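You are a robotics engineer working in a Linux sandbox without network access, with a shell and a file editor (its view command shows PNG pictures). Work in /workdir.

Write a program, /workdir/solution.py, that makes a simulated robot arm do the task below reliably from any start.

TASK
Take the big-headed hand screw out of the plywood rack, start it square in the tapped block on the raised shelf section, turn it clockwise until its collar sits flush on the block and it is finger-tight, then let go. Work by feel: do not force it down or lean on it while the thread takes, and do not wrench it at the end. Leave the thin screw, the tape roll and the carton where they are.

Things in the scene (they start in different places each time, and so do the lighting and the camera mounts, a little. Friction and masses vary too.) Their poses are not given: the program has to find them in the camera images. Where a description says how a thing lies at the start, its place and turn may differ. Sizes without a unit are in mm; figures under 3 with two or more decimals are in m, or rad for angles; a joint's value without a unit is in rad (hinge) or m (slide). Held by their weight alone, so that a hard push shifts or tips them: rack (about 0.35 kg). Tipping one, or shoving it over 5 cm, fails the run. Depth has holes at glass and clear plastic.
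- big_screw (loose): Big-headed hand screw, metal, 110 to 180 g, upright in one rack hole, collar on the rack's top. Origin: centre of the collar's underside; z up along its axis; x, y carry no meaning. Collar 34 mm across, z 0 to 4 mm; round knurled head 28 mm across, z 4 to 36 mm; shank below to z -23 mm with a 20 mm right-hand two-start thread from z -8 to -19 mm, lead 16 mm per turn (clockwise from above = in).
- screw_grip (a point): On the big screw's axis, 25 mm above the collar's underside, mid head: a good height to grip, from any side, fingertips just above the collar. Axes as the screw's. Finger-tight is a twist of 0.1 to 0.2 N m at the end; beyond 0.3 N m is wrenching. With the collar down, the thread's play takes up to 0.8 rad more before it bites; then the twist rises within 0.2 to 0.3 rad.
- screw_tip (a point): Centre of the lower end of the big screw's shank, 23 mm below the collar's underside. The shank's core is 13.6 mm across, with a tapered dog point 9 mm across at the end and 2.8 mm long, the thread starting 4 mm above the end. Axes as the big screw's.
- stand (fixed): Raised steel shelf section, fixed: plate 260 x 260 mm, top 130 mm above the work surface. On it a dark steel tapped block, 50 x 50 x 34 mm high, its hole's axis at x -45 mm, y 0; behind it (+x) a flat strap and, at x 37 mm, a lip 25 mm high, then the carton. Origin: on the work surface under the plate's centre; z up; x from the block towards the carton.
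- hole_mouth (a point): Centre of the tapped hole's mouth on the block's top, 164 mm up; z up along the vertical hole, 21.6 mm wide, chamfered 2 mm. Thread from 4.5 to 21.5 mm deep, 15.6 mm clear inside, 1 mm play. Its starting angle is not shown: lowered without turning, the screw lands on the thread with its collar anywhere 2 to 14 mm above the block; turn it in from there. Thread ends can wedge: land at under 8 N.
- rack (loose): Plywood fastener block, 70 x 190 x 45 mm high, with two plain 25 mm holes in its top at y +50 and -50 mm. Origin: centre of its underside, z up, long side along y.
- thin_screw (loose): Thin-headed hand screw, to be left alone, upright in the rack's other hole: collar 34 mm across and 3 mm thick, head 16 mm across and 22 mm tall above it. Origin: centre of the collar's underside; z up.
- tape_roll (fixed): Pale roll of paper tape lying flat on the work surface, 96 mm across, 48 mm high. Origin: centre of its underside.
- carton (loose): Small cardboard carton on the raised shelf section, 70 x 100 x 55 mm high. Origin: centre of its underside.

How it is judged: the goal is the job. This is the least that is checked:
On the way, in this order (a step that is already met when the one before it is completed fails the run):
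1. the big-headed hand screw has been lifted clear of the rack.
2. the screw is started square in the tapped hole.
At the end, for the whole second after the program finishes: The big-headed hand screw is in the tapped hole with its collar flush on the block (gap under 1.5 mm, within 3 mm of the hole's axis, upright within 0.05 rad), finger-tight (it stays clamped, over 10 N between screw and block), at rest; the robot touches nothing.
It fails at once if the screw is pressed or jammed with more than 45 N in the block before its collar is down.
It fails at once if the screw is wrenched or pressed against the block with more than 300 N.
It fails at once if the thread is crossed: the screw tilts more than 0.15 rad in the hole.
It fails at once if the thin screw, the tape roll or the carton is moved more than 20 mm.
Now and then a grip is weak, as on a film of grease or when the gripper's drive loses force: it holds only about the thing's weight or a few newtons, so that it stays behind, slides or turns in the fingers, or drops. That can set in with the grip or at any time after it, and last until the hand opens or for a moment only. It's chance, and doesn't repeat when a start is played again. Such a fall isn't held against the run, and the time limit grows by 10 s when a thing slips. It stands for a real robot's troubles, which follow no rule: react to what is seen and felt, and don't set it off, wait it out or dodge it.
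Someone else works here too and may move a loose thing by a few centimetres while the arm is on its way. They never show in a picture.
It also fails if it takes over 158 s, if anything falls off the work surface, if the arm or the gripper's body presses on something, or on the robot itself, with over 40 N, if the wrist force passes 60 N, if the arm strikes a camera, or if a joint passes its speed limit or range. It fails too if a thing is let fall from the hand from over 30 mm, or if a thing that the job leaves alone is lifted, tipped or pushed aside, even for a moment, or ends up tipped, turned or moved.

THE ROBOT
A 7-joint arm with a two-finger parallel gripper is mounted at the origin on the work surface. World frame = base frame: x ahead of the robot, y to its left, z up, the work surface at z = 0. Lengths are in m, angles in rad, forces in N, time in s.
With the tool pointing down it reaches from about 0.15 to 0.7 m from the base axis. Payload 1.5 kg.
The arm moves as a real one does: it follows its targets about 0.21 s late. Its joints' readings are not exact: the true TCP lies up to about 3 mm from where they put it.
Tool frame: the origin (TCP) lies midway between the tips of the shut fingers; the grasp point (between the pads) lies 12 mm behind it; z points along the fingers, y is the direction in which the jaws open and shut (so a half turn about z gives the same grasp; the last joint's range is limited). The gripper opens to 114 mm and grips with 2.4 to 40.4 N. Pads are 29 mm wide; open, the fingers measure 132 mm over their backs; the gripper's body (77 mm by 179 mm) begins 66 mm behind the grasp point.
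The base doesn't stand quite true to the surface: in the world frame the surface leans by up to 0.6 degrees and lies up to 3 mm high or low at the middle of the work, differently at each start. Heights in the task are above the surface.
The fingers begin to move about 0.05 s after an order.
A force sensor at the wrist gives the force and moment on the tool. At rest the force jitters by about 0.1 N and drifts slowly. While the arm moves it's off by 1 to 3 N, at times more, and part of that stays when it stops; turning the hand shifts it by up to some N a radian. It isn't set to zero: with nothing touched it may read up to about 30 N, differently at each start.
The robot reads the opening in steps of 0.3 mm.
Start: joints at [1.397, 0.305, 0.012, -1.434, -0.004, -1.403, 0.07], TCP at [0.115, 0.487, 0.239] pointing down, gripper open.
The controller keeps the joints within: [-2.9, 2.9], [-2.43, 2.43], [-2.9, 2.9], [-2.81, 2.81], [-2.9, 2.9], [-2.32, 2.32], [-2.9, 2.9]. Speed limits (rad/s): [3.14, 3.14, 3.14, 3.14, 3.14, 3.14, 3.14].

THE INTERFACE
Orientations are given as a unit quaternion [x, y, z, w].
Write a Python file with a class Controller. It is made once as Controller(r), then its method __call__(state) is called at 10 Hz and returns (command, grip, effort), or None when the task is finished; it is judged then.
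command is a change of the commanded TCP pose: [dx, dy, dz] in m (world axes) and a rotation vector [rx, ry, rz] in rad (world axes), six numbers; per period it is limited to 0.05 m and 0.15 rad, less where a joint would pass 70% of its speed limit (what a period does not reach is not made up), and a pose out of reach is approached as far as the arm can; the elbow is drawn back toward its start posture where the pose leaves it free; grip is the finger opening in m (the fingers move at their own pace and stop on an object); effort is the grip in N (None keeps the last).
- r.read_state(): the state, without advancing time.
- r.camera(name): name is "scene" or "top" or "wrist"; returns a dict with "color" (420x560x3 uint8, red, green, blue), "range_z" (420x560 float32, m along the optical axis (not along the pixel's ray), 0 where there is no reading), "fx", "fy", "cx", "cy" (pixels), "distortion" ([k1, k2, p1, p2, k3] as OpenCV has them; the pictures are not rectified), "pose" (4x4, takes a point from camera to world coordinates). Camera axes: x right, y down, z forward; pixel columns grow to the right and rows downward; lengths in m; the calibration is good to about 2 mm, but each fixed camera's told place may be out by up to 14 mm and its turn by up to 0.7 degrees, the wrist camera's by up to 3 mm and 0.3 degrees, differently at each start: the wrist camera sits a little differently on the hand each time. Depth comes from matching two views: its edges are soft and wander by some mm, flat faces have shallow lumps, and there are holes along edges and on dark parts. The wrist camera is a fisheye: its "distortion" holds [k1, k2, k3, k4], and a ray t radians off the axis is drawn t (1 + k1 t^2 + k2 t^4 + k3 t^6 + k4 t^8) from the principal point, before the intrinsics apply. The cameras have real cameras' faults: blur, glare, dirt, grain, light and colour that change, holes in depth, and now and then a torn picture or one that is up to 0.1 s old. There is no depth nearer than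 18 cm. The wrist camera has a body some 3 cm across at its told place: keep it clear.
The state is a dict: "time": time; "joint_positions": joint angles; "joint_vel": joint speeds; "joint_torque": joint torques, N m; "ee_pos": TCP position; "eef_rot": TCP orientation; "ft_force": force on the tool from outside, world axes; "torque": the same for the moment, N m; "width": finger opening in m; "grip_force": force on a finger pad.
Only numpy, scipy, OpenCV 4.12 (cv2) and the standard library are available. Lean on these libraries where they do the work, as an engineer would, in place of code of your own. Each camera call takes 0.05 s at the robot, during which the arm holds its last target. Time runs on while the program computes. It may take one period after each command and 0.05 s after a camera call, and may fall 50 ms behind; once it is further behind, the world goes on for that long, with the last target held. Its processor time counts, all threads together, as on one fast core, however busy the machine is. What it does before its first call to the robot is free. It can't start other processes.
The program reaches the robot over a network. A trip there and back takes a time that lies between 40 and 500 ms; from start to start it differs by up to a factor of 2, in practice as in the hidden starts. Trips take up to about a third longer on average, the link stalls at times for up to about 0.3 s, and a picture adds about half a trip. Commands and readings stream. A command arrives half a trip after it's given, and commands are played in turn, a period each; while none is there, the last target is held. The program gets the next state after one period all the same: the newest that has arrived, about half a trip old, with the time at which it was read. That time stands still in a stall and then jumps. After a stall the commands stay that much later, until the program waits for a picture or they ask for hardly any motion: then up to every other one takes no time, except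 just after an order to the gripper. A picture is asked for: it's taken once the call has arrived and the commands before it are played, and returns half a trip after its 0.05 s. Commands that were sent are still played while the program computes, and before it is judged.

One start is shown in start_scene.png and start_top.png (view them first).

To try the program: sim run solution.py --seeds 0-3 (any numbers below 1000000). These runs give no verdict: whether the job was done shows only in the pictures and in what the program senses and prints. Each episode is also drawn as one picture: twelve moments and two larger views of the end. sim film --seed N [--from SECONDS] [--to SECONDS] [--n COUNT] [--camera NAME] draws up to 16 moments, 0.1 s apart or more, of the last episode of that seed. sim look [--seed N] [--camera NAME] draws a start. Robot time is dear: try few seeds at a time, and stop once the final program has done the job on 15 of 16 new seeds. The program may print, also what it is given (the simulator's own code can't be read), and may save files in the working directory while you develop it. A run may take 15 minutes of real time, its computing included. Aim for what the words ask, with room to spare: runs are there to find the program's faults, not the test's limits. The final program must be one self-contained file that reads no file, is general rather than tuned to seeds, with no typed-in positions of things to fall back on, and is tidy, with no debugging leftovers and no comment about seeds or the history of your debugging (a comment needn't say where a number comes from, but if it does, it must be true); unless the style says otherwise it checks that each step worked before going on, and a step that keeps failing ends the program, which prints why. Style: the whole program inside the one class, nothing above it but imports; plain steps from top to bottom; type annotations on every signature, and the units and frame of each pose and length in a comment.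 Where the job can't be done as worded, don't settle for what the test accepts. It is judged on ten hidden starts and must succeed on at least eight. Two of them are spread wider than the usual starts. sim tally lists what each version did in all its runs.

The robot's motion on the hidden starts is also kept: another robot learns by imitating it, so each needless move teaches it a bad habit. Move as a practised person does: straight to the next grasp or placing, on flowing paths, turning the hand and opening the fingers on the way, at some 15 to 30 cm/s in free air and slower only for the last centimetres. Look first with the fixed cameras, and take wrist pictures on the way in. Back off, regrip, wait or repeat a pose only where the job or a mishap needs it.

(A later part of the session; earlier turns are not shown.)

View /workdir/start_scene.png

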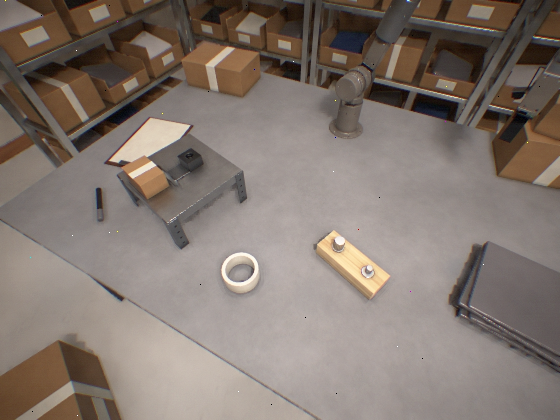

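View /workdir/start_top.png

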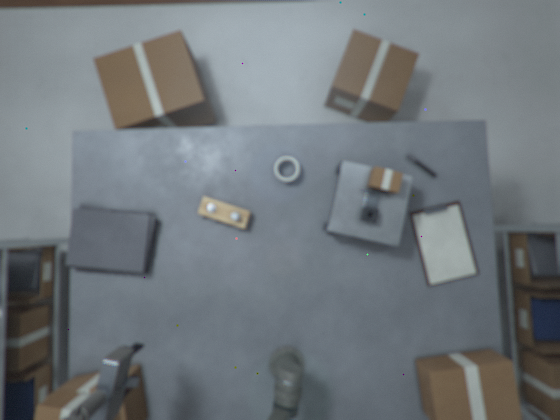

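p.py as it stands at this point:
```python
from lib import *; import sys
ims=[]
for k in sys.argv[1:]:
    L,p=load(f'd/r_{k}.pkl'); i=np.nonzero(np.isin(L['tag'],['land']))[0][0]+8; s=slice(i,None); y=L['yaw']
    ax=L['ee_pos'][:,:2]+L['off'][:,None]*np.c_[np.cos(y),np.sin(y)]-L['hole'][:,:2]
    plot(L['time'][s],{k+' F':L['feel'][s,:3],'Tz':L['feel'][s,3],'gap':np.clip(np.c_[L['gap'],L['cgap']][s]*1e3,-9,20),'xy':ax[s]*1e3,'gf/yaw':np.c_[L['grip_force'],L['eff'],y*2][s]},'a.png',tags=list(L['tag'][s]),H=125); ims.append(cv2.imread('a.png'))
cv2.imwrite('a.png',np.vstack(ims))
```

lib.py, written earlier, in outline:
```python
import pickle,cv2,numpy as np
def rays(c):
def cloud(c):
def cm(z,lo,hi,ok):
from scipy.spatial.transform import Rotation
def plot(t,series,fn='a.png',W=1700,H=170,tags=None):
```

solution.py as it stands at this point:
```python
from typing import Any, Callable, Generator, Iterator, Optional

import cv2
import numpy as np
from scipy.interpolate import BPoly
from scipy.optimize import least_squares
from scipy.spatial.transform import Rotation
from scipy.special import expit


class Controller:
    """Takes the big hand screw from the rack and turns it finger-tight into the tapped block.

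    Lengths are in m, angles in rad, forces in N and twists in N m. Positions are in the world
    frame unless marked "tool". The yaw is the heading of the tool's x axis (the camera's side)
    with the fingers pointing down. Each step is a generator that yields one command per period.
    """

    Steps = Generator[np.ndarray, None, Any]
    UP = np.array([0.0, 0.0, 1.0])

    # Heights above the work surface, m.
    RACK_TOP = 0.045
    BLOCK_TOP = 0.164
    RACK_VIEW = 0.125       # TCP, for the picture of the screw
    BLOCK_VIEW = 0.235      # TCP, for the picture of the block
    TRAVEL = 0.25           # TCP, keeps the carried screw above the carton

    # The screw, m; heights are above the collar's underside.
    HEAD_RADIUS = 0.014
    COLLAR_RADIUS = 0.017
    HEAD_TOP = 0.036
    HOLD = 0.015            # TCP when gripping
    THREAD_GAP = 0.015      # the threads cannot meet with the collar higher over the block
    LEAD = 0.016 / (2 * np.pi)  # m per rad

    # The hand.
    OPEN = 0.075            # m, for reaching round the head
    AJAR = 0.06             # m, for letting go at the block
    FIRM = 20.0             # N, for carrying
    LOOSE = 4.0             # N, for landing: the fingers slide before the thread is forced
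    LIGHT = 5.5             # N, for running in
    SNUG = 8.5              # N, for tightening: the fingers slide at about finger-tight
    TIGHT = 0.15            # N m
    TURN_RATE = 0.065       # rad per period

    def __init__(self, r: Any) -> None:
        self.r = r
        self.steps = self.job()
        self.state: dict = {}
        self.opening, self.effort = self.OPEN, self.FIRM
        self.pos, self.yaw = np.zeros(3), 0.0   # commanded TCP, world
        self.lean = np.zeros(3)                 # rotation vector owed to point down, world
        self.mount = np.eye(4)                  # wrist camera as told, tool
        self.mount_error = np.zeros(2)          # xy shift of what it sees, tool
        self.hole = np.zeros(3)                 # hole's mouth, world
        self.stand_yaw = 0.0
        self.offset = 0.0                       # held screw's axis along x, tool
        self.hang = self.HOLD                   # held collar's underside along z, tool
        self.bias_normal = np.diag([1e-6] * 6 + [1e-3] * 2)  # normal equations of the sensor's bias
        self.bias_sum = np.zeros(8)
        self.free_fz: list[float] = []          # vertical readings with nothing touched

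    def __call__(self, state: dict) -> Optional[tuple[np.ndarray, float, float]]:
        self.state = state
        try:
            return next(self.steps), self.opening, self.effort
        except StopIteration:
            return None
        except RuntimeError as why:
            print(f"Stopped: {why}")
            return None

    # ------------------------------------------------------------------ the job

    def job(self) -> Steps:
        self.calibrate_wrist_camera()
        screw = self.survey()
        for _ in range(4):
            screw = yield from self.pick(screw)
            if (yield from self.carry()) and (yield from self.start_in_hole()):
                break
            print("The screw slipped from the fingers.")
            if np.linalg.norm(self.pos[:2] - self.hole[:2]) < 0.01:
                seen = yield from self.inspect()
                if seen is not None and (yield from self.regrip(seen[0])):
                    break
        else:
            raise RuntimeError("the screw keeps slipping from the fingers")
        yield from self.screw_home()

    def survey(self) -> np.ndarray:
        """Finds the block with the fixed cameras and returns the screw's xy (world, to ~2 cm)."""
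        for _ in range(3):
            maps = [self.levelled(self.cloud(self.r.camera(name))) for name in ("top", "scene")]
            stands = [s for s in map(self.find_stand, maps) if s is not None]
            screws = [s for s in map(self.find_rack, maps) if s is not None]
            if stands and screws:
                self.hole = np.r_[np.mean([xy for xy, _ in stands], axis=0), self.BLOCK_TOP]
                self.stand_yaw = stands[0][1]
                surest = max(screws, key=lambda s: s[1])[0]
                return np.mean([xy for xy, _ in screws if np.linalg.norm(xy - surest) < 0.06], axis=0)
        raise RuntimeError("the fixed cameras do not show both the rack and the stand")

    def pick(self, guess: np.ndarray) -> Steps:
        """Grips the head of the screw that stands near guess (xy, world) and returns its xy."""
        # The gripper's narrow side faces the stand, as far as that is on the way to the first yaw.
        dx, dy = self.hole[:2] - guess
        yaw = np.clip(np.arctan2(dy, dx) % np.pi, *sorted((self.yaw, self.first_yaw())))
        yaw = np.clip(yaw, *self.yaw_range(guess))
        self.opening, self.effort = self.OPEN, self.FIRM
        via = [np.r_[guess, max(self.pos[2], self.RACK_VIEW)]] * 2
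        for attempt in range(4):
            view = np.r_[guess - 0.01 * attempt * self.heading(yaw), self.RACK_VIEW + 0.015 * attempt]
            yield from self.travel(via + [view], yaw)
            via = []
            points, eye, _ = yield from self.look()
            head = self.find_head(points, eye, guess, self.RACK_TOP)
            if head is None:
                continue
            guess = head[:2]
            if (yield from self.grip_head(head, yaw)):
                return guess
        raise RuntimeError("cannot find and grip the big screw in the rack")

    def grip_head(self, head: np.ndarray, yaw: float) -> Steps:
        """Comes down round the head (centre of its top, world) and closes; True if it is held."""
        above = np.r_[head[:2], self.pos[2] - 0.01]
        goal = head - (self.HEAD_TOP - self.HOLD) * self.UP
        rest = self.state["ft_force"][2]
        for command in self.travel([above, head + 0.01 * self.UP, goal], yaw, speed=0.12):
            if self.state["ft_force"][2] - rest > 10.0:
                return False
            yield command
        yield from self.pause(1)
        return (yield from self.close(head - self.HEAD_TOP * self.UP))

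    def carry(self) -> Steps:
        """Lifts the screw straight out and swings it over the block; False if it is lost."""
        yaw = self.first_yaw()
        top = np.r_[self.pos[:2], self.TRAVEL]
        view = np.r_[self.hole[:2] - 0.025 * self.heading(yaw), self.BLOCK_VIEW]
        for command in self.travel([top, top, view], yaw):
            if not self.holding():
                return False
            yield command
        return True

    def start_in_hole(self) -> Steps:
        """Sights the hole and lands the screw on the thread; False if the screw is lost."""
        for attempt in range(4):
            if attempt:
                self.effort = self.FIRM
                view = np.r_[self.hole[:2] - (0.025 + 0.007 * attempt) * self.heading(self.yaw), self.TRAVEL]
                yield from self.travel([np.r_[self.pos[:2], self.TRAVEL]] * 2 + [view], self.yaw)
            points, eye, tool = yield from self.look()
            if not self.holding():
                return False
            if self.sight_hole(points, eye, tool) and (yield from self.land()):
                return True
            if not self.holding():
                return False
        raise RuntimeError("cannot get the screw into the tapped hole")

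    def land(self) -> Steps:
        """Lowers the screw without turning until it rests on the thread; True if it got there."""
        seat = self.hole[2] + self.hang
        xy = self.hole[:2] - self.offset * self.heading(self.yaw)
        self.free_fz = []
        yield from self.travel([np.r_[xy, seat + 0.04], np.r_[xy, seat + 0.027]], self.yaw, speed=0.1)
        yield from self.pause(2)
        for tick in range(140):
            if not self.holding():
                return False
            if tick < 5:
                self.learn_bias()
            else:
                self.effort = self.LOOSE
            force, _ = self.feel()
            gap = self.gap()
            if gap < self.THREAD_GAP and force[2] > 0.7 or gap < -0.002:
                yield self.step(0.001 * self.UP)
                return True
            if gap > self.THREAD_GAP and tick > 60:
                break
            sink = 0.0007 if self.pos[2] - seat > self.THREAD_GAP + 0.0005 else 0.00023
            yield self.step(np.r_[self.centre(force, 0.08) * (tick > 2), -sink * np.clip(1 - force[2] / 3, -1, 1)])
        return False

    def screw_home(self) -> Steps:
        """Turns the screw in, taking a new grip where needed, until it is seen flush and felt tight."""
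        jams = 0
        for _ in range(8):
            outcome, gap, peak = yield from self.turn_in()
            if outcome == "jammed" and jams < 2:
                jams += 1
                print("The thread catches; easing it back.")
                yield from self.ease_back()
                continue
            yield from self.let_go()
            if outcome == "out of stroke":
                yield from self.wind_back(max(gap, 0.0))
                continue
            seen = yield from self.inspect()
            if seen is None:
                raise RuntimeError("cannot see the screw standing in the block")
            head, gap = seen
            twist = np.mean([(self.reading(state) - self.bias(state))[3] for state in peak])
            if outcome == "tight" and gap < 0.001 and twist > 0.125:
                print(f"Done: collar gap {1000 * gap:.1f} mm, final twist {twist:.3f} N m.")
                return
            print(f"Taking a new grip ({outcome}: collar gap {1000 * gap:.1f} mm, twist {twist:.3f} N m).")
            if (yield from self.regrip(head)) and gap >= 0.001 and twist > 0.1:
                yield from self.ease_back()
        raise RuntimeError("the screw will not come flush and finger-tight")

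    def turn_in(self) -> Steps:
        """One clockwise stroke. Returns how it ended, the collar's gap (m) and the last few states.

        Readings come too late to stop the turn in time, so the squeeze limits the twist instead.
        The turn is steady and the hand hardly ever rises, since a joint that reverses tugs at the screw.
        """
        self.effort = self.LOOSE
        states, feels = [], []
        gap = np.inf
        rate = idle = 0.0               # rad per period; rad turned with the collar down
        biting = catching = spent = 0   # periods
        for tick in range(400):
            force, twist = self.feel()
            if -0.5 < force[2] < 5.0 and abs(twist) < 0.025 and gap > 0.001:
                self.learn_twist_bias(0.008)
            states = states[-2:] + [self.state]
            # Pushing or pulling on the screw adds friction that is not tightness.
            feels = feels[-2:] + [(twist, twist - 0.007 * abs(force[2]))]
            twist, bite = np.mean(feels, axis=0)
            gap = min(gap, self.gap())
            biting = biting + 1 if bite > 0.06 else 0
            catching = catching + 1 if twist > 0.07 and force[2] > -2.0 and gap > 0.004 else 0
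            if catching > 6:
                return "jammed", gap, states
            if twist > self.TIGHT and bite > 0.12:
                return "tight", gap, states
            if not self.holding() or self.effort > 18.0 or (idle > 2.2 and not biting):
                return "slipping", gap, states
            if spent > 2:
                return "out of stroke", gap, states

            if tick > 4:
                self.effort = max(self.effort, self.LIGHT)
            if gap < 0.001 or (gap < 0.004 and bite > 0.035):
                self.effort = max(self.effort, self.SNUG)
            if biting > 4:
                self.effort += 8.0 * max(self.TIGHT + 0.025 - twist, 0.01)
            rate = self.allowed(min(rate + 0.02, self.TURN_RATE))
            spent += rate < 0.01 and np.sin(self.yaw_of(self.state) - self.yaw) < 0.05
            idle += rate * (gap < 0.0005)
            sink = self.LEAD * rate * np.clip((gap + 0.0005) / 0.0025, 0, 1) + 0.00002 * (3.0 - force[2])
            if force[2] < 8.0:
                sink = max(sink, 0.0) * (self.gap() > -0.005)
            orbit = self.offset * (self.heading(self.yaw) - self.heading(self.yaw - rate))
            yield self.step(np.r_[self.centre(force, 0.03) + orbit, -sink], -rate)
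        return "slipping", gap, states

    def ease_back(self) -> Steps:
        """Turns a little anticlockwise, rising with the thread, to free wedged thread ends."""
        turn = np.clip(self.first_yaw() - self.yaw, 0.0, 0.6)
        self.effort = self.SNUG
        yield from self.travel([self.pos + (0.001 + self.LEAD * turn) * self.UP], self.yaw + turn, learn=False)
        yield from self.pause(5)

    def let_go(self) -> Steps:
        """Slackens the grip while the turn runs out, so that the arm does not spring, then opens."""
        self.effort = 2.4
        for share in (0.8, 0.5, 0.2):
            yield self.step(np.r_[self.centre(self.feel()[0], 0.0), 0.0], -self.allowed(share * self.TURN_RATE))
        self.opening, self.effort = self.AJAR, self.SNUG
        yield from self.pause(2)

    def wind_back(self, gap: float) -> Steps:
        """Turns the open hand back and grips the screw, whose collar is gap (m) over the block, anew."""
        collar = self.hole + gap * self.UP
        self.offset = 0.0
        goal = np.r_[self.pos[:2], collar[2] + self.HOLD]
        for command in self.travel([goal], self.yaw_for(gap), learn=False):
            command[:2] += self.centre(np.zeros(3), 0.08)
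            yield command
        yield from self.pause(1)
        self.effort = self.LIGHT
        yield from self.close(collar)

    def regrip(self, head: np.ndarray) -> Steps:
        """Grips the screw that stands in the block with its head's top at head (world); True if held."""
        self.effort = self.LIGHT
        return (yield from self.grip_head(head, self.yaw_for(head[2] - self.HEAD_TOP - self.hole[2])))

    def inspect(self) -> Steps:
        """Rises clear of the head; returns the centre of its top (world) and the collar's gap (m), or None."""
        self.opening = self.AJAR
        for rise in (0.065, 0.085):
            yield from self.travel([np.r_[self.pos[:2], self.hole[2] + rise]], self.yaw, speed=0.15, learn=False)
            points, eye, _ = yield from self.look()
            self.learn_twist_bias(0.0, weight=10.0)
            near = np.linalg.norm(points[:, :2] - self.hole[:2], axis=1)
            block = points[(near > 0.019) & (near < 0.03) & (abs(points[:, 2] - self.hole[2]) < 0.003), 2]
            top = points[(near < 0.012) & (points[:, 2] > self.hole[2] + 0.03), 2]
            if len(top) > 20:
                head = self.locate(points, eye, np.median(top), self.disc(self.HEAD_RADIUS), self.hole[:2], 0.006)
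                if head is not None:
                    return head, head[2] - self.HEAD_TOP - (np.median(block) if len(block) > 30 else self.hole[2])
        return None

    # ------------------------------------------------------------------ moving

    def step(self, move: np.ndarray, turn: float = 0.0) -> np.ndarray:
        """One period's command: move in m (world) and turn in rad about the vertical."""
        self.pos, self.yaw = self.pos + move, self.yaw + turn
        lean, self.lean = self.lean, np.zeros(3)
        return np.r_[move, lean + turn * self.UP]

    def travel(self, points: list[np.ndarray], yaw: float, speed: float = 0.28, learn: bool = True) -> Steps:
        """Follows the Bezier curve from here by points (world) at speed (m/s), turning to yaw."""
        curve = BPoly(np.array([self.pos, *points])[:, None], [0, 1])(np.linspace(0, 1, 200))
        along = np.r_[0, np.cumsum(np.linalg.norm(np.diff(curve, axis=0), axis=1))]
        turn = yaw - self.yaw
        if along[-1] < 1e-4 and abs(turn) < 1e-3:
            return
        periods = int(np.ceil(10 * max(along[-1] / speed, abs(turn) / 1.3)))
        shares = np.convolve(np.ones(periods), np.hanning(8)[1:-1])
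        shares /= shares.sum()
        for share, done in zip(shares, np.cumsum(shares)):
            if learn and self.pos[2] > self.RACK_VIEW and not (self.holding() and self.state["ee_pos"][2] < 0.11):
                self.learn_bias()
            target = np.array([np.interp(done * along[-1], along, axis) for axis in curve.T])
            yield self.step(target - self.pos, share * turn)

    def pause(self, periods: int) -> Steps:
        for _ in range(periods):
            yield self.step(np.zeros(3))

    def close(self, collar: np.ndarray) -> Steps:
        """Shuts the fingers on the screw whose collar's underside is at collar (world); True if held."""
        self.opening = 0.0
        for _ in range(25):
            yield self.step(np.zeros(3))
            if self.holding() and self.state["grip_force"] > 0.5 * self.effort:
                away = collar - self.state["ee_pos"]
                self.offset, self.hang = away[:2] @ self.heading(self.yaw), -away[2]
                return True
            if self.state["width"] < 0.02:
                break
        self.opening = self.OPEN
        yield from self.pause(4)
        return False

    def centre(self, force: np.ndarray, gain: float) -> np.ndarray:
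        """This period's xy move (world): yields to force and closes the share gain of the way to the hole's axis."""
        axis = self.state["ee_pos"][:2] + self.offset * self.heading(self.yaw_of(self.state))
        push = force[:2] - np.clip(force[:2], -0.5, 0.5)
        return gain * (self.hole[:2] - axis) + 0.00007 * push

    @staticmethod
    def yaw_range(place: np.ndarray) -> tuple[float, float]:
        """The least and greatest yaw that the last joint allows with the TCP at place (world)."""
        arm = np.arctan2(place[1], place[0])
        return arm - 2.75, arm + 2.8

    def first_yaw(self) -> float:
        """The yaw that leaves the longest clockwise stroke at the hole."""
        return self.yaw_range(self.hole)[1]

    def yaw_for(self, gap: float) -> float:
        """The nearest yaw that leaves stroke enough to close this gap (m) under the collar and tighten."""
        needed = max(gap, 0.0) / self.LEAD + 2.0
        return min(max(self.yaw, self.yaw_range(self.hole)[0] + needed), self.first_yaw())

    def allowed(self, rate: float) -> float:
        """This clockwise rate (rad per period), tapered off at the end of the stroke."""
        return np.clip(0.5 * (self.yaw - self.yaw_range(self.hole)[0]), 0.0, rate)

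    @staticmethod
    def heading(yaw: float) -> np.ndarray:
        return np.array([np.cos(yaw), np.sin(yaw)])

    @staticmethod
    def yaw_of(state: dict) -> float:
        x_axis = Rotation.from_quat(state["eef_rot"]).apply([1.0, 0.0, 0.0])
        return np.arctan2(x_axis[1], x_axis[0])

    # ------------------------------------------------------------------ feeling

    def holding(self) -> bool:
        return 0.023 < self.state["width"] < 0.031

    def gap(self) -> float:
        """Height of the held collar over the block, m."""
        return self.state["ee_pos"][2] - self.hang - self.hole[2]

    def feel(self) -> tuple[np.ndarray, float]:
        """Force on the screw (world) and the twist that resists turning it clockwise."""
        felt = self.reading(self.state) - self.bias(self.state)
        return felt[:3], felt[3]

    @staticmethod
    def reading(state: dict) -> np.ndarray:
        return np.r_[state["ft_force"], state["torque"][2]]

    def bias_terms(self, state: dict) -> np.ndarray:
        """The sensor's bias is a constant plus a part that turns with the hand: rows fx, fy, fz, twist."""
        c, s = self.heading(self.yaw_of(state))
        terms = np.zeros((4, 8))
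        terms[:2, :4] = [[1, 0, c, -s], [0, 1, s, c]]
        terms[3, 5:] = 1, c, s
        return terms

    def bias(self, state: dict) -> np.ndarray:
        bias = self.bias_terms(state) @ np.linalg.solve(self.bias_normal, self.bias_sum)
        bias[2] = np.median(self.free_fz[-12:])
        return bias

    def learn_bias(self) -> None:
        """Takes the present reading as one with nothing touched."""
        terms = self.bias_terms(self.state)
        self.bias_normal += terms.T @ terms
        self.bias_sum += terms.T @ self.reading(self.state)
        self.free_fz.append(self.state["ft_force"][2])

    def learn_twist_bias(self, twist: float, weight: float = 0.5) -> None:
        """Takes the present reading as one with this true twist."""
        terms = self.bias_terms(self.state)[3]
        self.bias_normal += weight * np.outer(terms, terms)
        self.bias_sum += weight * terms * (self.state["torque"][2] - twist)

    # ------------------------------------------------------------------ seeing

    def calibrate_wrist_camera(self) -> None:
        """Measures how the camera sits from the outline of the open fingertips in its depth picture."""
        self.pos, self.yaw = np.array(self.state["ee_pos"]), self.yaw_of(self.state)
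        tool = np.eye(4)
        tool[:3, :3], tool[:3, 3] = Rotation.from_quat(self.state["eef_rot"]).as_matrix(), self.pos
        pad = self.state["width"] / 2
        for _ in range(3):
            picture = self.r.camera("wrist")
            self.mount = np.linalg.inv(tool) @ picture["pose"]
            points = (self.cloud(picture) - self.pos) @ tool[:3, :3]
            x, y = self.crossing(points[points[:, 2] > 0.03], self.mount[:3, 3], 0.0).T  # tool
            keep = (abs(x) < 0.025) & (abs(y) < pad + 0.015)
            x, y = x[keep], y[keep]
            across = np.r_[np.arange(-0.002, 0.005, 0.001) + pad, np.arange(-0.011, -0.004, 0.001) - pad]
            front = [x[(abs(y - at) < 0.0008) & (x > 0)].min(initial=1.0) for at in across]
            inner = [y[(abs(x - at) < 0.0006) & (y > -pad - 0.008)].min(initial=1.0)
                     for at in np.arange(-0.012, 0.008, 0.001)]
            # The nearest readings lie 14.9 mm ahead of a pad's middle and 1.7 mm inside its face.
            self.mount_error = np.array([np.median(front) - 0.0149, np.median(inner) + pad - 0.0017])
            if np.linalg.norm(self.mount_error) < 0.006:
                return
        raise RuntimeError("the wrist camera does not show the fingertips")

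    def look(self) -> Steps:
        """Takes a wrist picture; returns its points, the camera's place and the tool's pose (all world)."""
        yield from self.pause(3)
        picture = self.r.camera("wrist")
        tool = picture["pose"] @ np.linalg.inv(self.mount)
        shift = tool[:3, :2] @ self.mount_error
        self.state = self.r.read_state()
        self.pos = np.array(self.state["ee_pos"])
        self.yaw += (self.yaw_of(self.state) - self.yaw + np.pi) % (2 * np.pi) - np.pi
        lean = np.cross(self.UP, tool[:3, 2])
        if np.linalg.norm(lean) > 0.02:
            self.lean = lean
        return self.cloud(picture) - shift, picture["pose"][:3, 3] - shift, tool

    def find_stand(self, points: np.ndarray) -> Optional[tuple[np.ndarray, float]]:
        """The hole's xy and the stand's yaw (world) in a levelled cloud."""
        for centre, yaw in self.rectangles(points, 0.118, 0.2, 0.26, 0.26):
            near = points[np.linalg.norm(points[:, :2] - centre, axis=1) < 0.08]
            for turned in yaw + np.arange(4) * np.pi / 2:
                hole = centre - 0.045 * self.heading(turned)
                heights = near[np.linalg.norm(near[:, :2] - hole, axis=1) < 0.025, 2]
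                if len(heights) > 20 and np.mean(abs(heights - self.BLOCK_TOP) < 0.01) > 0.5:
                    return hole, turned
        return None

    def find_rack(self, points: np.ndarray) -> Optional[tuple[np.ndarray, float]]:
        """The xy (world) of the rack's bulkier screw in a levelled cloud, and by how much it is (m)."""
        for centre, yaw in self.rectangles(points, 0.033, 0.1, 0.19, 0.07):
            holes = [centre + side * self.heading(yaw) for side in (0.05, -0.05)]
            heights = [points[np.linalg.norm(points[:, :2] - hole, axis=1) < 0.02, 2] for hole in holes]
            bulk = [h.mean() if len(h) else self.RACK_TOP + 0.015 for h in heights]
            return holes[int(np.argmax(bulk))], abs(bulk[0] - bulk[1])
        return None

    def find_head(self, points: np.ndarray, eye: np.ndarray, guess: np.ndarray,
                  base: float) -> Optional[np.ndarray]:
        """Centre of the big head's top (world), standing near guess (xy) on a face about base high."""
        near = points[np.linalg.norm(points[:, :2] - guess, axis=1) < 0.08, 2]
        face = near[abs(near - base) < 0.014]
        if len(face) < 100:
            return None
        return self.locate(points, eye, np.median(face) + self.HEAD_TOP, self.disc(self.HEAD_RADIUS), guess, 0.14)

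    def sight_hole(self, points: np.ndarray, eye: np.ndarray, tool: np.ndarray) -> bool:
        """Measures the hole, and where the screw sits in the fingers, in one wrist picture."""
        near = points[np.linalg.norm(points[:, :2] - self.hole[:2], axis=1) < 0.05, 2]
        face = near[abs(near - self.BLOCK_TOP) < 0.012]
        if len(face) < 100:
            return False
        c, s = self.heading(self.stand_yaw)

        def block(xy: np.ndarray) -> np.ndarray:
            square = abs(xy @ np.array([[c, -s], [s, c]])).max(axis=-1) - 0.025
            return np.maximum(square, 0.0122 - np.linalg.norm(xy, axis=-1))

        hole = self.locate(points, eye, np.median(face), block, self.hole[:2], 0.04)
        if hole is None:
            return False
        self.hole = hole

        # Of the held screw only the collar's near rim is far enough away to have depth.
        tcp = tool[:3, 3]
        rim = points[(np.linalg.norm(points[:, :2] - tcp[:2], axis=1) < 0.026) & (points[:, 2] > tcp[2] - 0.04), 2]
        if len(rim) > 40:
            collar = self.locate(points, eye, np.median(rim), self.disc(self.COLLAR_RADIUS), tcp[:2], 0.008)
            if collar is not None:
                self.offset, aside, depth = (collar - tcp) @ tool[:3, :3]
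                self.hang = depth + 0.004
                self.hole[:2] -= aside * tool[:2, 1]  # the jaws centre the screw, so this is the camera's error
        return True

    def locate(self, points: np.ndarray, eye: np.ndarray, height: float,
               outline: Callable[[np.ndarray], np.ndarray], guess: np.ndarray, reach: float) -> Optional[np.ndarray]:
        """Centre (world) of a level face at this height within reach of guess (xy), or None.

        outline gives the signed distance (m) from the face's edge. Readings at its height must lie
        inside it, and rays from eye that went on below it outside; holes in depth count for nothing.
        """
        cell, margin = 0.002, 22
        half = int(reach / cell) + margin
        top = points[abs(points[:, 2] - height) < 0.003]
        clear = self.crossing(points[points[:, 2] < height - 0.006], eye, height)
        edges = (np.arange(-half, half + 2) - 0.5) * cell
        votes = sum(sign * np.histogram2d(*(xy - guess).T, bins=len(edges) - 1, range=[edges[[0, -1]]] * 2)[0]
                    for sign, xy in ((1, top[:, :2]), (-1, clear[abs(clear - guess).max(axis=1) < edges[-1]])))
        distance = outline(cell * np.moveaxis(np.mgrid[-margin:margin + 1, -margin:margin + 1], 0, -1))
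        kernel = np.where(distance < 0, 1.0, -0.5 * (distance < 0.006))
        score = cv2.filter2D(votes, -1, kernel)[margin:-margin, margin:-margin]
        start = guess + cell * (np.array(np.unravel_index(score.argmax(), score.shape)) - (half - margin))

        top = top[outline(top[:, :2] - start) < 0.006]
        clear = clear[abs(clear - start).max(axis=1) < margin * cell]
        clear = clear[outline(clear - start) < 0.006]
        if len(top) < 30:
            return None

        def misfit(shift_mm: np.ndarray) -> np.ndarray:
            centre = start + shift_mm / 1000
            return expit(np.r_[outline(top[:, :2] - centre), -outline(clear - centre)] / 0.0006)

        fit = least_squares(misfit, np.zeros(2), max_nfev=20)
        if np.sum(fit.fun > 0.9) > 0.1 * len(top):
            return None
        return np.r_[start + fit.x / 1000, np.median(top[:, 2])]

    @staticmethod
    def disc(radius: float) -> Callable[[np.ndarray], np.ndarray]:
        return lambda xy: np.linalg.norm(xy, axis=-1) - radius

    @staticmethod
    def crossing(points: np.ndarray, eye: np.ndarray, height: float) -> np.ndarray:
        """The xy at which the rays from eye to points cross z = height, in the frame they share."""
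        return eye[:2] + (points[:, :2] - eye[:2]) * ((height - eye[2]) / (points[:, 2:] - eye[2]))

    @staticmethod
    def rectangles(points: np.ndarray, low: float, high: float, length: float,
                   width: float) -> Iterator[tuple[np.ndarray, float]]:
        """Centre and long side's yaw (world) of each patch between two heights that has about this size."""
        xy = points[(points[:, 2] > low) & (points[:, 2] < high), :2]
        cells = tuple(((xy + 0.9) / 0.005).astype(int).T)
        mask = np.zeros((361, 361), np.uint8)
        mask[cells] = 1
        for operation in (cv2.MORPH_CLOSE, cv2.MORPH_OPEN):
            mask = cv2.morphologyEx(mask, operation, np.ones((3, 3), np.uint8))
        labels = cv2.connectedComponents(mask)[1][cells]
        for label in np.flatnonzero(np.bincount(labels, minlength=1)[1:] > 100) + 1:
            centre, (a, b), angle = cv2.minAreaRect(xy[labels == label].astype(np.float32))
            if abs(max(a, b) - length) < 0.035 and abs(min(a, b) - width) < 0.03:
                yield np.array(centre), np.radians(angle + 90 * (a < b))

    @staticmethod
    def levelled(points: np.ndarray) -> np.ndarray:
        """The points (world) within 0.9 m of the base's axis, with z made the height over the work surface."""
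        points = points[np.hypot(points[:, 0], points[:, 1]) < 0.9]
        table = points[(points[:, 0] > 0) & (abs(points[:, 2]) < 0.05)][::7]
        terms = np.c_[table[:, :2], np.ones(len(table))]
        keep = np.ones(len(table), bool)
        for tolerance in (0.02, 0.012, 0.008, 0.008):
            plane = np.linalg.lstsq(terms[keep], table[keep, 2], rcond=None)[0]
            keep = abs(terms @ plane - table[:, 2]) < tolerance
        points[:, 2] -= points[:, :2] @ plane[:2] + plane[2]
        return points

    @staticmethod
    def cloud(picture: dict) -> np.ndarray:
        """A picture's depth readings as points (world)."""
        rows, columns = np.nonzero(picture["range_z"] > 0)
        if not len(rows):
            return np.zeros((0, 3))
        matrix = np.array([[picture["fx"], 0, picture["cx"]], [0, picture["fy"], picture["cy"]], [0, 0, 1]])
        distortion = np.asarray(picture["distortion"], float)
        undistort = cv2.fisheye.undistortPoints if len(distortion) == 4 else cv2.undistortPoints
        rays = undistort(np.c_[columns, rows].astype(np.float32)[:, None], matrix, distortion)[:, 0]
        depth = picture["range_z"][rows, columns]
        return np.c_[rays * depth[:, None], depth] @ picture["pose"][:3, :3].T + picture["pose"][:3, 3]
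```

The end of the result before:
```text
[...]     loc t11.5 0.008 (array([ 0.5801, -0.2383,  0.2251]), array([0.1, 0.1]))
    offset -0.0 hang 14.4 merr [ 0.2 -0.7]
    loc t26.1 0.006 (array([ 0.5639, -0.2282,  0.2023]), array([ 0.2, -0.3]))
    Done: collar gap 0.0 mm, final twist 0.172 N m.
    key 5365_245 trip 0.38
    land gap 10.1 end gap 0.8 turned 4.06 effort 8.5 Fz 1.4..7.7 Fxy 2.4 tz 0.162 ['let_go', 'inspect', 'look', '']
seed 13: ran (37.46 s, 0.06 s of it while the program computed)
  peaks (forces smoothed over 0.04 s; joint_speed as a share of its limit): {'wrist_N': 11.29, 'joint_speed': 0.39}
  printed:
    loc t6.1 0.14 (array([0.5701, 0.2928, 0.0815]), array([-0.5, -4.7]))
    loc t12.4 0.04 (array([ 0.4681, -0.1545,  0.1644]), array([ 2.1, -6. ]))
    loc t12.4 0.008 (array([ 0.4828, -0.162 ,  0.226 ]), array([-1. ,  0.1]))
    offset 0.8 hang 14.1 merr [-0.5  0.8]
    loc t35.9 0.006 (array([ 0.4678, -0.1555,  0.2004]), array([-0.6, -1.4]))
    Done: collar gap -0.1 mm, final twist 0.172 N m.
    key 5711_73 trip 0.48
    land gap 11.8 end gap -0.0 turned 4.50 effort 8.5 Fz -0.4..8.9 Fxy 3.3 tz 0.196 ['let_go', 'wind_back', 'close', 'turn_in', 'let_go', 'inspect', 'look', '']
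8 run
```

```bash
cd /workdir; python3 p.py 5721_-35 5535_192 5711_73; ls -t pics | head -8
```

View /workdir/a.png

```text
film_25_13.png
film_25_12.png
film_25_11.png
film_25_10.png
film_25_9.png
film_25_8.png
film_25_7.png
film_25_6.png
```

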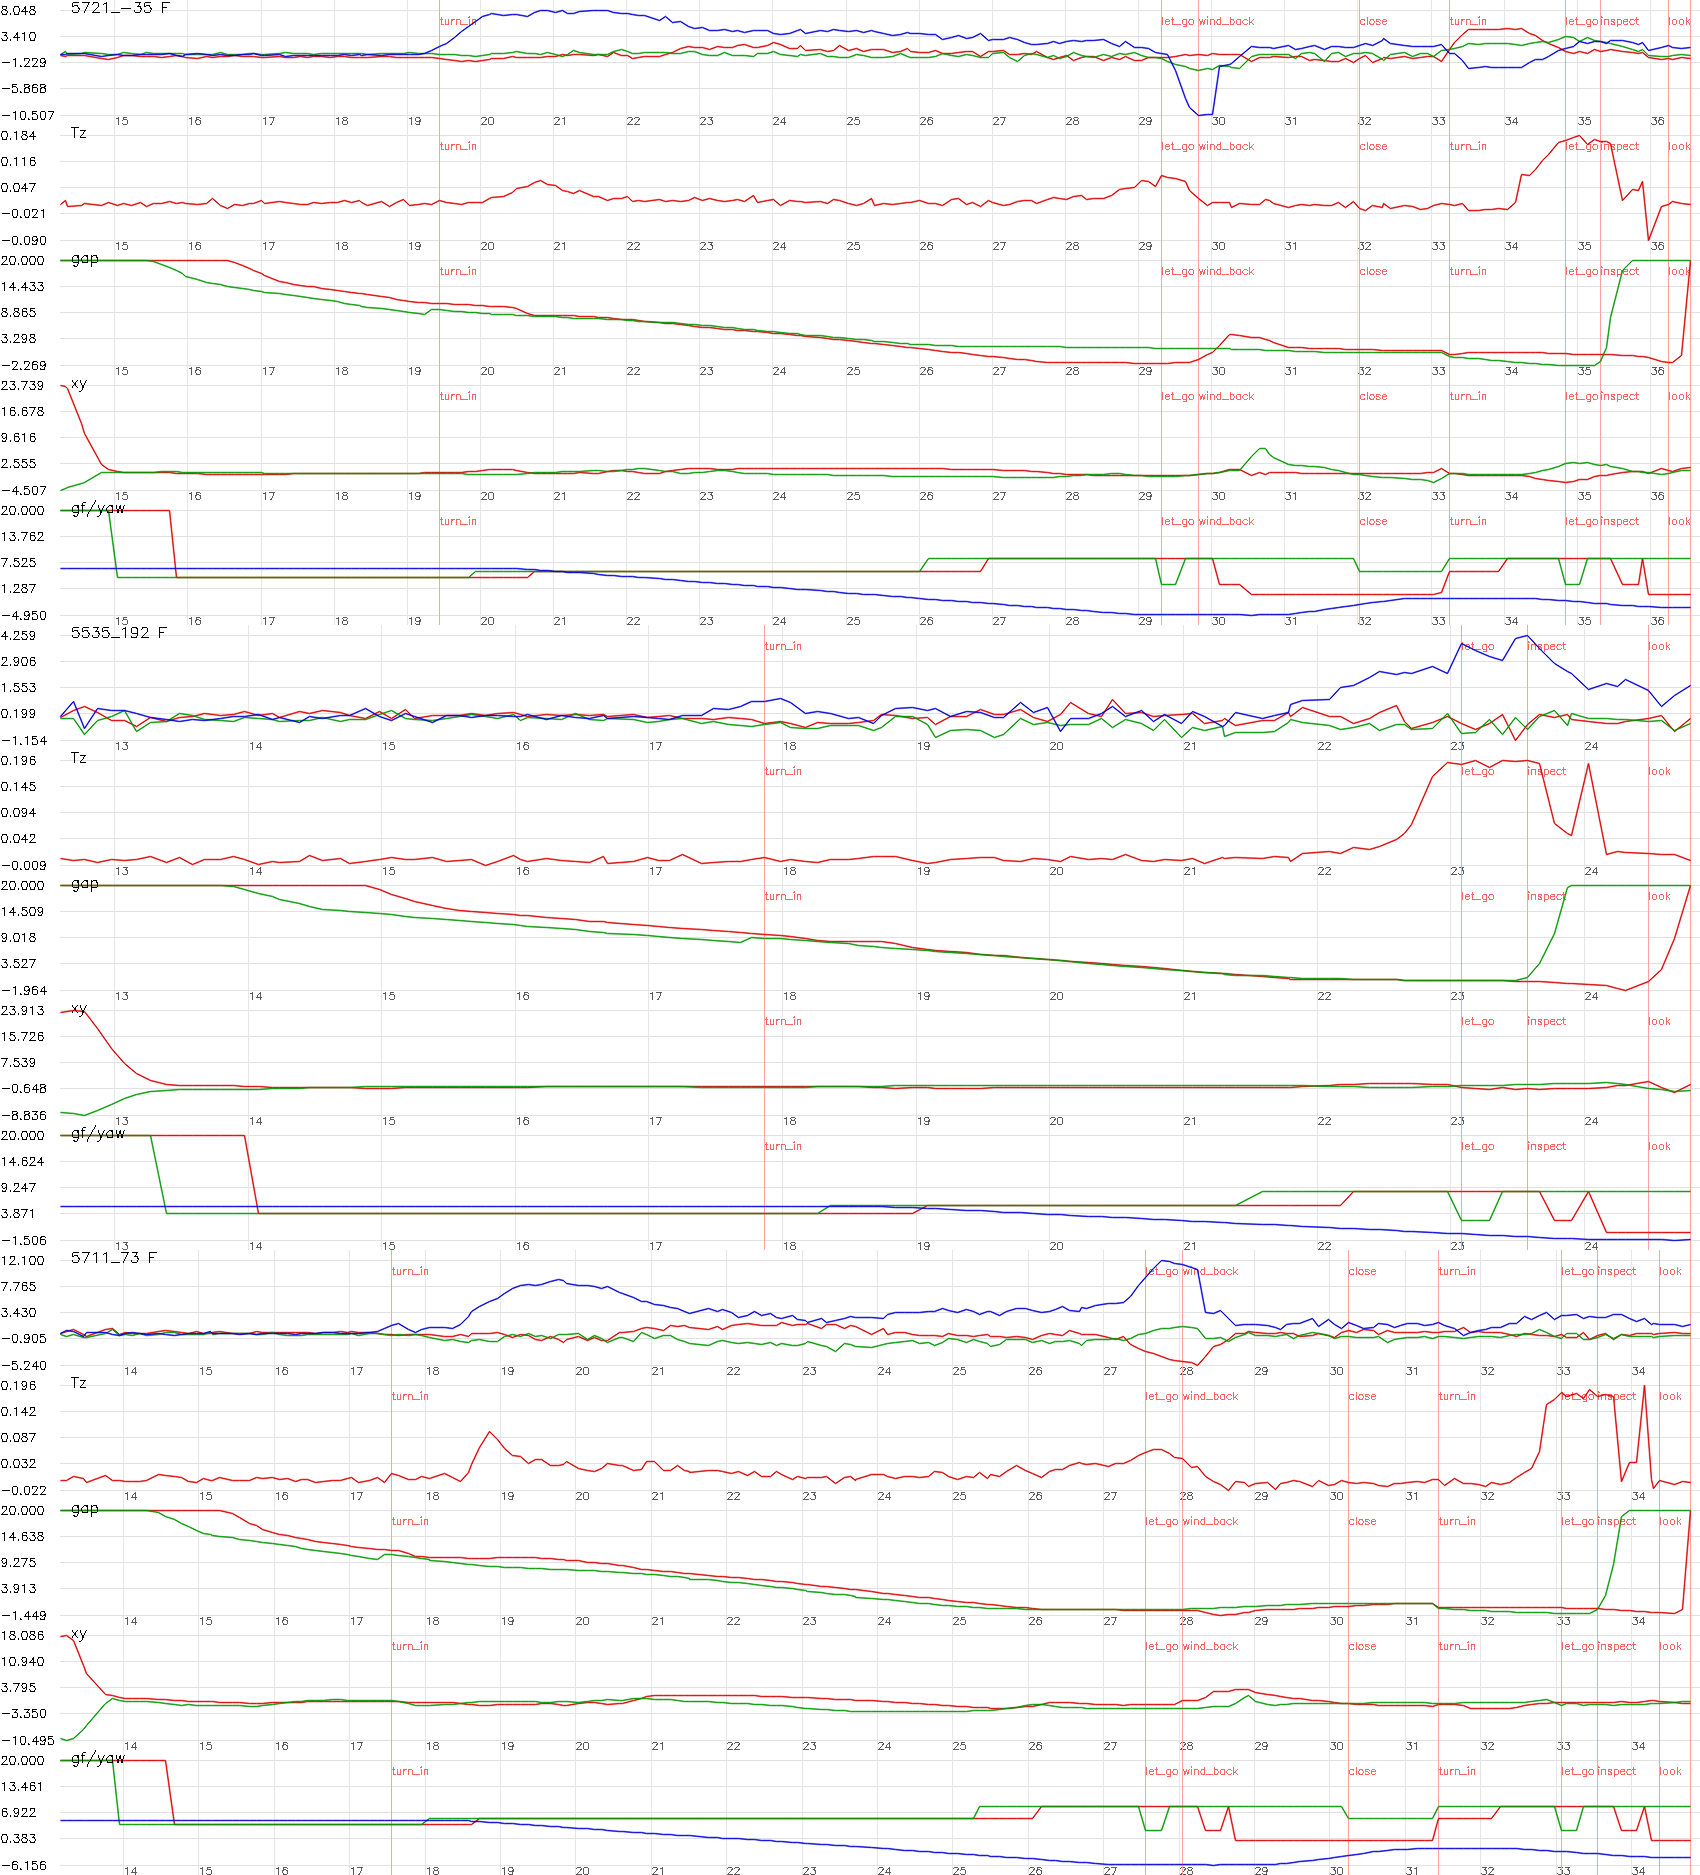

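```bash
cd /workdir; cat > v.py <<'E'
from lib import *; from solution import Controller as C; import glob
c=C(None)
for f in sorted(glob.glob('d/r_*.pkl')):
    L,p=load(f); tz=L['torque'][:,2]; y=L['yaw']
    i=np.nonzero(L['tag']=='turn_in')[0][-1]; fe=L['feel'][:,3]
    j=i+np.nonzero(L['width'][i:]>.035)[0][0]
    z=np.median(fe[j+1:j+5]); m=np.convolve(fe[i-4:j]-z,np.ones(3)/3,'valid'); k=m.argmax()
    o=''
    for q in p[1:3]:
        P=c.levelled(c.cloud(q)); s=c.find_stand(P); r=c.find_rack(P)
        o+=f" {q['name']} stand {None if s is None else np.round((s[0]-L['hole'][-1][:2])*1e3)} rack {None if r is None else (r[0].round(2),round(r[1]*1e3,1))}"
    print(f[4:-4],'peak %.3f zero %.3f Fz %.1f q7 %.2f %.2f'%(m[k],z,L['feel'][i-3+k,2]-np.median(L['feel'][j+1:j+5,2]),L['joint_positions'][:,6].min(),L['joint_positions'][:,6].max()),o)
E
python3 v.py
```

```text
5141_-104 peak 0.167 zero -0.009 Fz 1.6 q7 -2.72 2.04  top stand [-2. -2.] rack (array([0.54, 0.11]), np.float64(18.4)) scene stand [-14.   4.] rack (array([0.53, 0.12]), np.float64(12.0))
5270_68 peak 0.170 zero 0.009 Fz 0.4 q7 -2.70 1.76  top stand [-17.  -1.] rack (array([ 0.58, -0.04]), np.float64(14.1)) scene stand [-11. -10.] rack (array([ 0.59, -0.04]), np.float64(9.9))
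5355_14 peak 0.172 zero 0.011 Fz 3.1 q7 -2.70 2.71  top stand [-9.  3.] rack (array([ 0.66, -0.2 ]), np.float64(13.6)) scene stand [-12.  -1.] rack (array([ 0.66, -0.2 ]), np.float64(12.2))
5358_142 peak 0.197 zero -0.006 Fz 5.2 q7 -2.69 2.72  top stand [-11.  19.] rack (array([0.47, 0.21]), np.float64(14.5)) scene stand [ 2. -2.] rack (array([0.49, 0.19]), np.float64(11.3))
5365_245 peak 0.168 zero -0.012 Fz 3.4 q7 -2.72 1.38  top stand [-0.  9.] rack (array([0.6 , 0.23]), np.float64(14.8)) scene stand [-3.  1.] rack (array([0.59, 0.22]), np.float64(13.6))
5396_118 peak 0.195 zero -0.006 Fz 1.2 q7 -2.70 2.73  top stand [-4.  1.] rack (array([0.61, 0.14]), np.float64(10.4)) scene stand [ 1. -5.] rack (array([0.61, 0.13]), np.float64(14.4))
5414_176 peak 0.163 zero -0.003 Fz 2.7 q7 -2.69 2.72  top stand [10.  1.] rack (array([ 0.6 , -0.16]), np.float64(13.8)) scene stand [-9.  6.] rack (array([ 0.58, -0.15]), np.float64(12.4))
5430_66 peak 0.187 zero 0.002 Fz 0.2 q7 -2.76 2.77  top stand [-2. -9.] rack (array([0.55, 0.18]), np.float64(13.0)) scene stand [-0.  3.] rack (array([0.55, 0.19]), np.float64(11.1))
5535_192 peak 0.181 zero 0.014 Fz 2.6 q7 -2.73 0.59  top stand [10.  5.] rack (array([0.54, 0.27]), np.float64(16.2)) scene stand [-9.  4.] rack (array([0.51, 0.27]), np.float64(12.8))
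5656_166 peak 0.163 zero 0.007 Fz 1.6 q7 -2.69 1.26  top stand [ 1. -8.] rack (array([ 0.56, -0.32]), np.float64(12.8)) scene stand [ 6. -4.] rack (array([ 0.57, -0.32]), np.float64(11.7))
5711_73 peak 0.184 zero -0.005 Fz 1.2 q7 -2.74 2.73  top stand [8. 9.] rack (array([0.58, 0.3 ]), np.float64(15.7)) scene stand [-13.   2.] rack (array([0.56, 0.29]), np.float64(12.5))
5721_-35 peak 0.172 zero 0.005 Fz 0.3 q7 -2.70 2.72  top stand [-6. -6.] rack (array([ 0.67, -0.24]), np.float64(13.6)) scene stand [ 4. -0.] rack (array([ 0.68, -0.23]), np.float64(12.6))
5756_-85 peak 0.167 zero 0.014 Fz 1.2 q7 -2.70 2.08  top stand [-1.  2.] rack (array([ 0.43, -0.23]), np.float64(13.7)) scene stand [-4.  9.] rack (array([ 0.43, -0.23]), np.float64(10.0))
```

```bash
cd /workdir; python3 - <<'E'
exec(open('ed.py').read())
rep("from typing import","from collections import deque\nfrom typing import")
rep("from scipy.optimize","from scipy.ndimage import median_filter\nfrom scipy.optimize")
rep("        self.state: dict = {}\n","        self.state: dict = {}\n        self.recent: deque[dict] = deque(maxlen=40)\n")
rep("        self.state = state\n        try:","        self.state = state\n        self.recent.append(state)\n        try:")
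rep("outcome, gap, peak =","outcome, gap =")
rep("""            twist = np.mean([(self.reading(state) - self.bias(state))[3] for state in peak])
            if outcome == "tight" and gap < 0.001 and twist > 0.125:""","""            # With the hand free again the sensor's zero is known best, so the twist is judged anew.
            twist = median_filter([(self.reading(state) - self.bias(state))[3] for state in self.recent], 3).max()
            if outcome == "tight" and gap < 0.001 and twist > 0.135:""")
rep("Returns how it ended, the collar's gap (m) and the last few states.","Returns how it ended and the collar's gap (m).")
rep("states, feels = [], []","feels: deque[tuple[float, float]] = deque(maxlen=3)")
rep("            states = states[-2:] + [self.state]\n","")
rep("feels = feels[-2:] + [(twist, twist - 0.007 * abs(force[2]))]","feels.append((twist, twist - 0.007 * abs(force[2])))")
s=s.replace(", gap, states",", gap")
rep("self.effort > 18.0 or (idle","biting > 22 or (idle")
rep("self.effort += 8.0 * max(self.TIGHT + 0.025 - twist, 0.01)","self.effort = min(self.effort + 6.0 * max(self.TIGHT + 0.025 - twist, 0.01), 12.0)")
rep("        self.opening, self.effort = self.AJAR, self.SNUG\n        yield from self.pause(2)","        self.opening = self.AJAR\n        yield from self.pause(2)")
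between("        # The gripper's narrow side","        yaw = np.clip(yaw, *self.yaw_range",'''        # The gripper's narrow side faces the stand, give or take what saves turning to and fro.
        dx, dy = self.hole[:2] - guess
        low, high = sorted((self.yaw, self.first_yaw()))
        facing = np.arctan2(dy, dx)
        facing += np.pi * round(((low + high) / 2 - facing) / np.pi)
        yaw = np.clip(np.clip(facing, low, high), facing - 0.6, facing + 0.6)
''')
rep("""        yield from self.travel([np.r_[xy, seat + 0.04], np.r_[xy, seat + 0.027]], self.yaw, speed=0.1)
        yield from self.pause(2)
""","""        yield from self.travel([np.r_[xy, seat + 0.04], np.r_[xy, seat + 0.028]], self.yaw, speed=0.1)
""")
between("            if tick < 5:","            if gap < self.THREAD_GAP and","""            gap = self.gap()
            if gap > 0.025:  # the tip is still above the block
                self.learn_bias()
            if tick > 5:
                self.effort = self.LOOSE
            force, _ = self.feel()
""")
rep("""            yield self.step(np.r_[self.centre(force, 0.08) * (tick > 2), -sink * np.clip(1 - force[2] / 3, -1, 1)])""",
"""            aside = self.centre(force, 0.08) * (gap < 0.03)
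            yield self.step(np.r_[aside, -sink * np.clip(1 - force[2] / 3, -1, 1)])""")
rep("""        curve = BPoly(np.array([self.pos, *points])[:, None], [0, 1])(np.linspace(0, 1, 200))
""","""        curve = BPoly(np.array([self.pos, *points])[:, None], [0, 1])(np.linspace(0, 1, 200))
        reach = 0.82 - 0.45 * curve[:, 2]  # m from the base's axis; the arm reaches less far higher up
        curve[:, :2] *= np.minimum(reach / np.hypot(curve[:, 0], curve[:, 1]), 1.0)[:, None]
""")
rep("((xy + 0.9) / 0.005)","((xy + 1.0) / 0.005)"); rep("(361, 361)","(401, 401)"); rep("within 0.9 m of","within 1 m of"); rep("points[:, 1]) < 0.9]","points[:, 1]) < 1.0]")
save()
E
cat > inj.py <<'E'

_D=Controller
class Controller(_D):
    """dev only: one injected fault, chosen by the start"""
    mode=None; done=False; weak=False
    def survey(s):
        g=super().survey(); s.mode=MODES[int(round(abs(s.r.pics[1]['pose'][0,3])*1e4))]; print('MODE',s.mode)
        if 'moved' in s.mode: g=g+[.035,-.03]
        return g
    def sight_hole(s,*a):
        o=super().sight_hole(*a)
        if 'miss' in s.mode and not s.done: s.done=True; s.hole[:2]+=[.009,.006]
        return o
    def feel(s):
        f,t=super().feel()
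        if 'jam' in s.mode and not s.done and s.log and s.log[-1]['tag']=='turn_in' and s.log[-12]['tag']=='turn_in': t+=.09
        if s.log and s.log[-1]['tag']=='ease_back': s.done=True
        return f,t
    def __call__(s,st):
        o=super().__call__(st)
        if o is None: return o
        c,g,e=o; tag=s.log[-1]['tag']
        if 'weak' in s.mode and not s.done and tag=='turn_in':s.weak=True
        if s.weak:
            e=2.4
            if g>0: s.weak=False; s.done=True
        if 'drop' in s.mode and not s.done:
            if tag=='land' and s.gap()<.019: s.weak2=True
            if getattr(s,'weak2',0):
                g=.04
                if tag=='inspect': s.done=True
        return c,g,e
E
(cat solution.py tail.py; echo "MODES={5141:'moved weak',5656:'drop',5535:'miss',5365:'jam'}"; cat inj.py) > dev.py; sim run dev.py --seeds 7,8,9,12 | grep -v drawn
```

```text
seed 7: ran (34.49 s, 0.07 s of it while the program computed)
  peaks (forces smoothed over 0.04 s; joint_speed as a share of its limit): {'wrist_N': 6.09, 'joint_speed': 0.38}
  printed:
    MODE moved weak
    loc t5.5 0.14 (array([0.5429, 0.1142, 0.0814]), array([-27.4,  28.6]))
    loc t10.7 0.04 (array([ 0.5713, -0.1404,  0.1626]), array([ 7.8, -1.2]))
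    loc t10.7 0.008 (array([ 0.5811, -0.1524,  0.2255]), array([-2. ,  1.1]))
    offset 2.2 hang 14.0 merr [-0.4 -0.8]
    loc t26.9 0.006 (array([ 0.5715, -0.1394,  0.1987]), array([0.1, 0.8]))
    Taking a new grip (slipping: collar gap 0.3 mm, twist 0.059 N m).
    loc t33.0 0.006 (array([ 0.5715, -0.1392,  0.1987]), array([0.1, 1. ]))
    Done: collar gap 0.2 mm, final twist 0.160 N m.
    key 5141_-104 trip 0.36
    land gap 8.0 end gap -0.7 turned 4.30 effort 8.8 Fz -1.6..5.4 Fxy 2.1 tz 0.165 ['let_go', 'inspect', 'look', 'grip_head', 'close', 'turn_in', 'let_go', 'inspect', 'look', '']
seed 8: ran (27.16 s, 0.12 s of it while the program computed)
  peaks (forces smoothed over 0.04 s; joint_speed as a share of its limit): {'wrist_N': 10.75, 'joint_speed': 0.32}
  printed:
    MODE drop
    loc t6.8 0.14 (array([ 0.5653, -0.3181,  0.0794]), array([-3.1,  3.2]))
    loc t13.1 0.04 (array([0.4661, 0.2501, 0.1626]), array([-3.2,  6.2]))
    loc t13.1 0.008 (array([0.4949, 0.2458, 0.2259]), array([ 0.4, -0. ]))
    offset -0.4 hang 14.4 merr [-0.9 -2.1]
    The screw slipped from the fingers.
    loc t18.4 0.006 (array([0.4462, 0.2436, 0.1992]), array([-19.9,  -6.5]))
    Stopped: cannot see the screw standing in the block
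    key 5656_166 trip 0.42
    land gap 0.6 end gap 0.4 turned 0.81 effort 8.8 Fz 1.3..5.1 Fxy 6.5 tz 0.187 ['look', 'grip_head', 'close', 'turn_in', 'let_go', 'inspect', 'look', 'inspect', 'look', '']
seed 9: ran (54.26 s, 0.07 s of it while the program computed)
  peaks (forces smoothed over 0.04 s; joint_speed as a share of its limit): {'wrist_N': 6.92, 'joint_speed': 0.39}
  printed:
    MODE miss
    loc t6.0 0.14 (array([0.5242, 0.2613, 0.0784]), array([-0.4, -4.8]))
    loc t11.8 0.04 (array([ 0.5196, -0.0811,  0.1629]), array([-0.5, -4.3]))
    loc t11.8 0.008 (array([ 0.5414, -0.0869,  0.2252]), array([0.7, 0.2]))
    offset -0.5 hang 14.4 merr [-0.5  0.3]
    loc t20.8 0.04 (array([ 0.5196, -0.0813,  0.163 ]), array([-8.8, -5.8]))
    offset -0.5 hang 14.4 merr [-0.5  0.3]
    loc t37.4 0.006 (array([ 0.5197, -0.0818,  0.199 ]), array([ 0.1, -0.5]))
    Taking a new grip (slipping: collar gap -0.0 mm, twist 0.174 N m).
    loc t45.8 0.006 (array([ 0.5194, -0.0806,  0.1992]), array([-0.2,  0.7]))
    Taking a new grip (slipping: collar gap -0.1 mm, twist 0.041 N m).
    loc t52.7 0.006 (array([ 0.5193, -0.0816,  0.1991]), array([-0.3, -0.3]))
    Done: collar gap -0.1 mm, final twist 0.168 N m.
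    key 5535_192 trip 0.55
    land gap 3.1 end gap -0.2 turned 4.18 effort 8.5 Fz -4.3..5.9 Fxy 2.7 tz 0.183 ['look', 'land', 'turn_in', 'let_go', 'inspect', 'look', 'grip_head', 'close', 'turn_in', 'let_go', 'inspect', 'look', 'grip_head', 'close', 'turn_in', 'let_go', 'inspect', 'look', '']
seed 12: ran (33.0 s, 0.07 s of it while the program computed)
  peaks (forces smoothed over 0.04 s; joint_speed as a share of its limit): {'wrist_N': 6.38, 'joint_speed': 0.38}
  printed:
    MODE jam
    loc t5.6 0.14 (array([0.5954, 0.2179, 0.0811]), array([-0. , -3.1]))
    loc t11.5 0.04 (array([ 0.5639, -0.2278,  0.166 ]), array([ 1.6, -5.1]))
    loc t11.5 0.008 (array([ 0.5801, -0.2383,  0.2251]), array([0.1, 0.1]))
    offset -0.0 hang 14.4 merr [ 0.2 -0.7]
    loc t25.5 0.006 (array([ 0.5647, -0.2268,  0.2023]), array([1. , 1.2]))
    Taking a new grip (slipping: collar gap -0.1 mm, twist 0.034 N m).
    loc t31.4 0.006 (array([ 0.5634, -0.2285,  0.2023]), array([-0.4, -0.5]))
    Done: collar gap -0.1 mm, final twist 0.177 N m.
    key 5365_245 trip 0.38
    land gap 5.9 end gap 0.3 turned 3.57 effort 8.5 Fz 1.2..7.7 Fxy 2.5 tz 0.256 ['let_go', 'inspect', 'look', 'grip_head', 'close', 'turn_in', 'let_go', 'inspect', 'look', '']
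4 run
```

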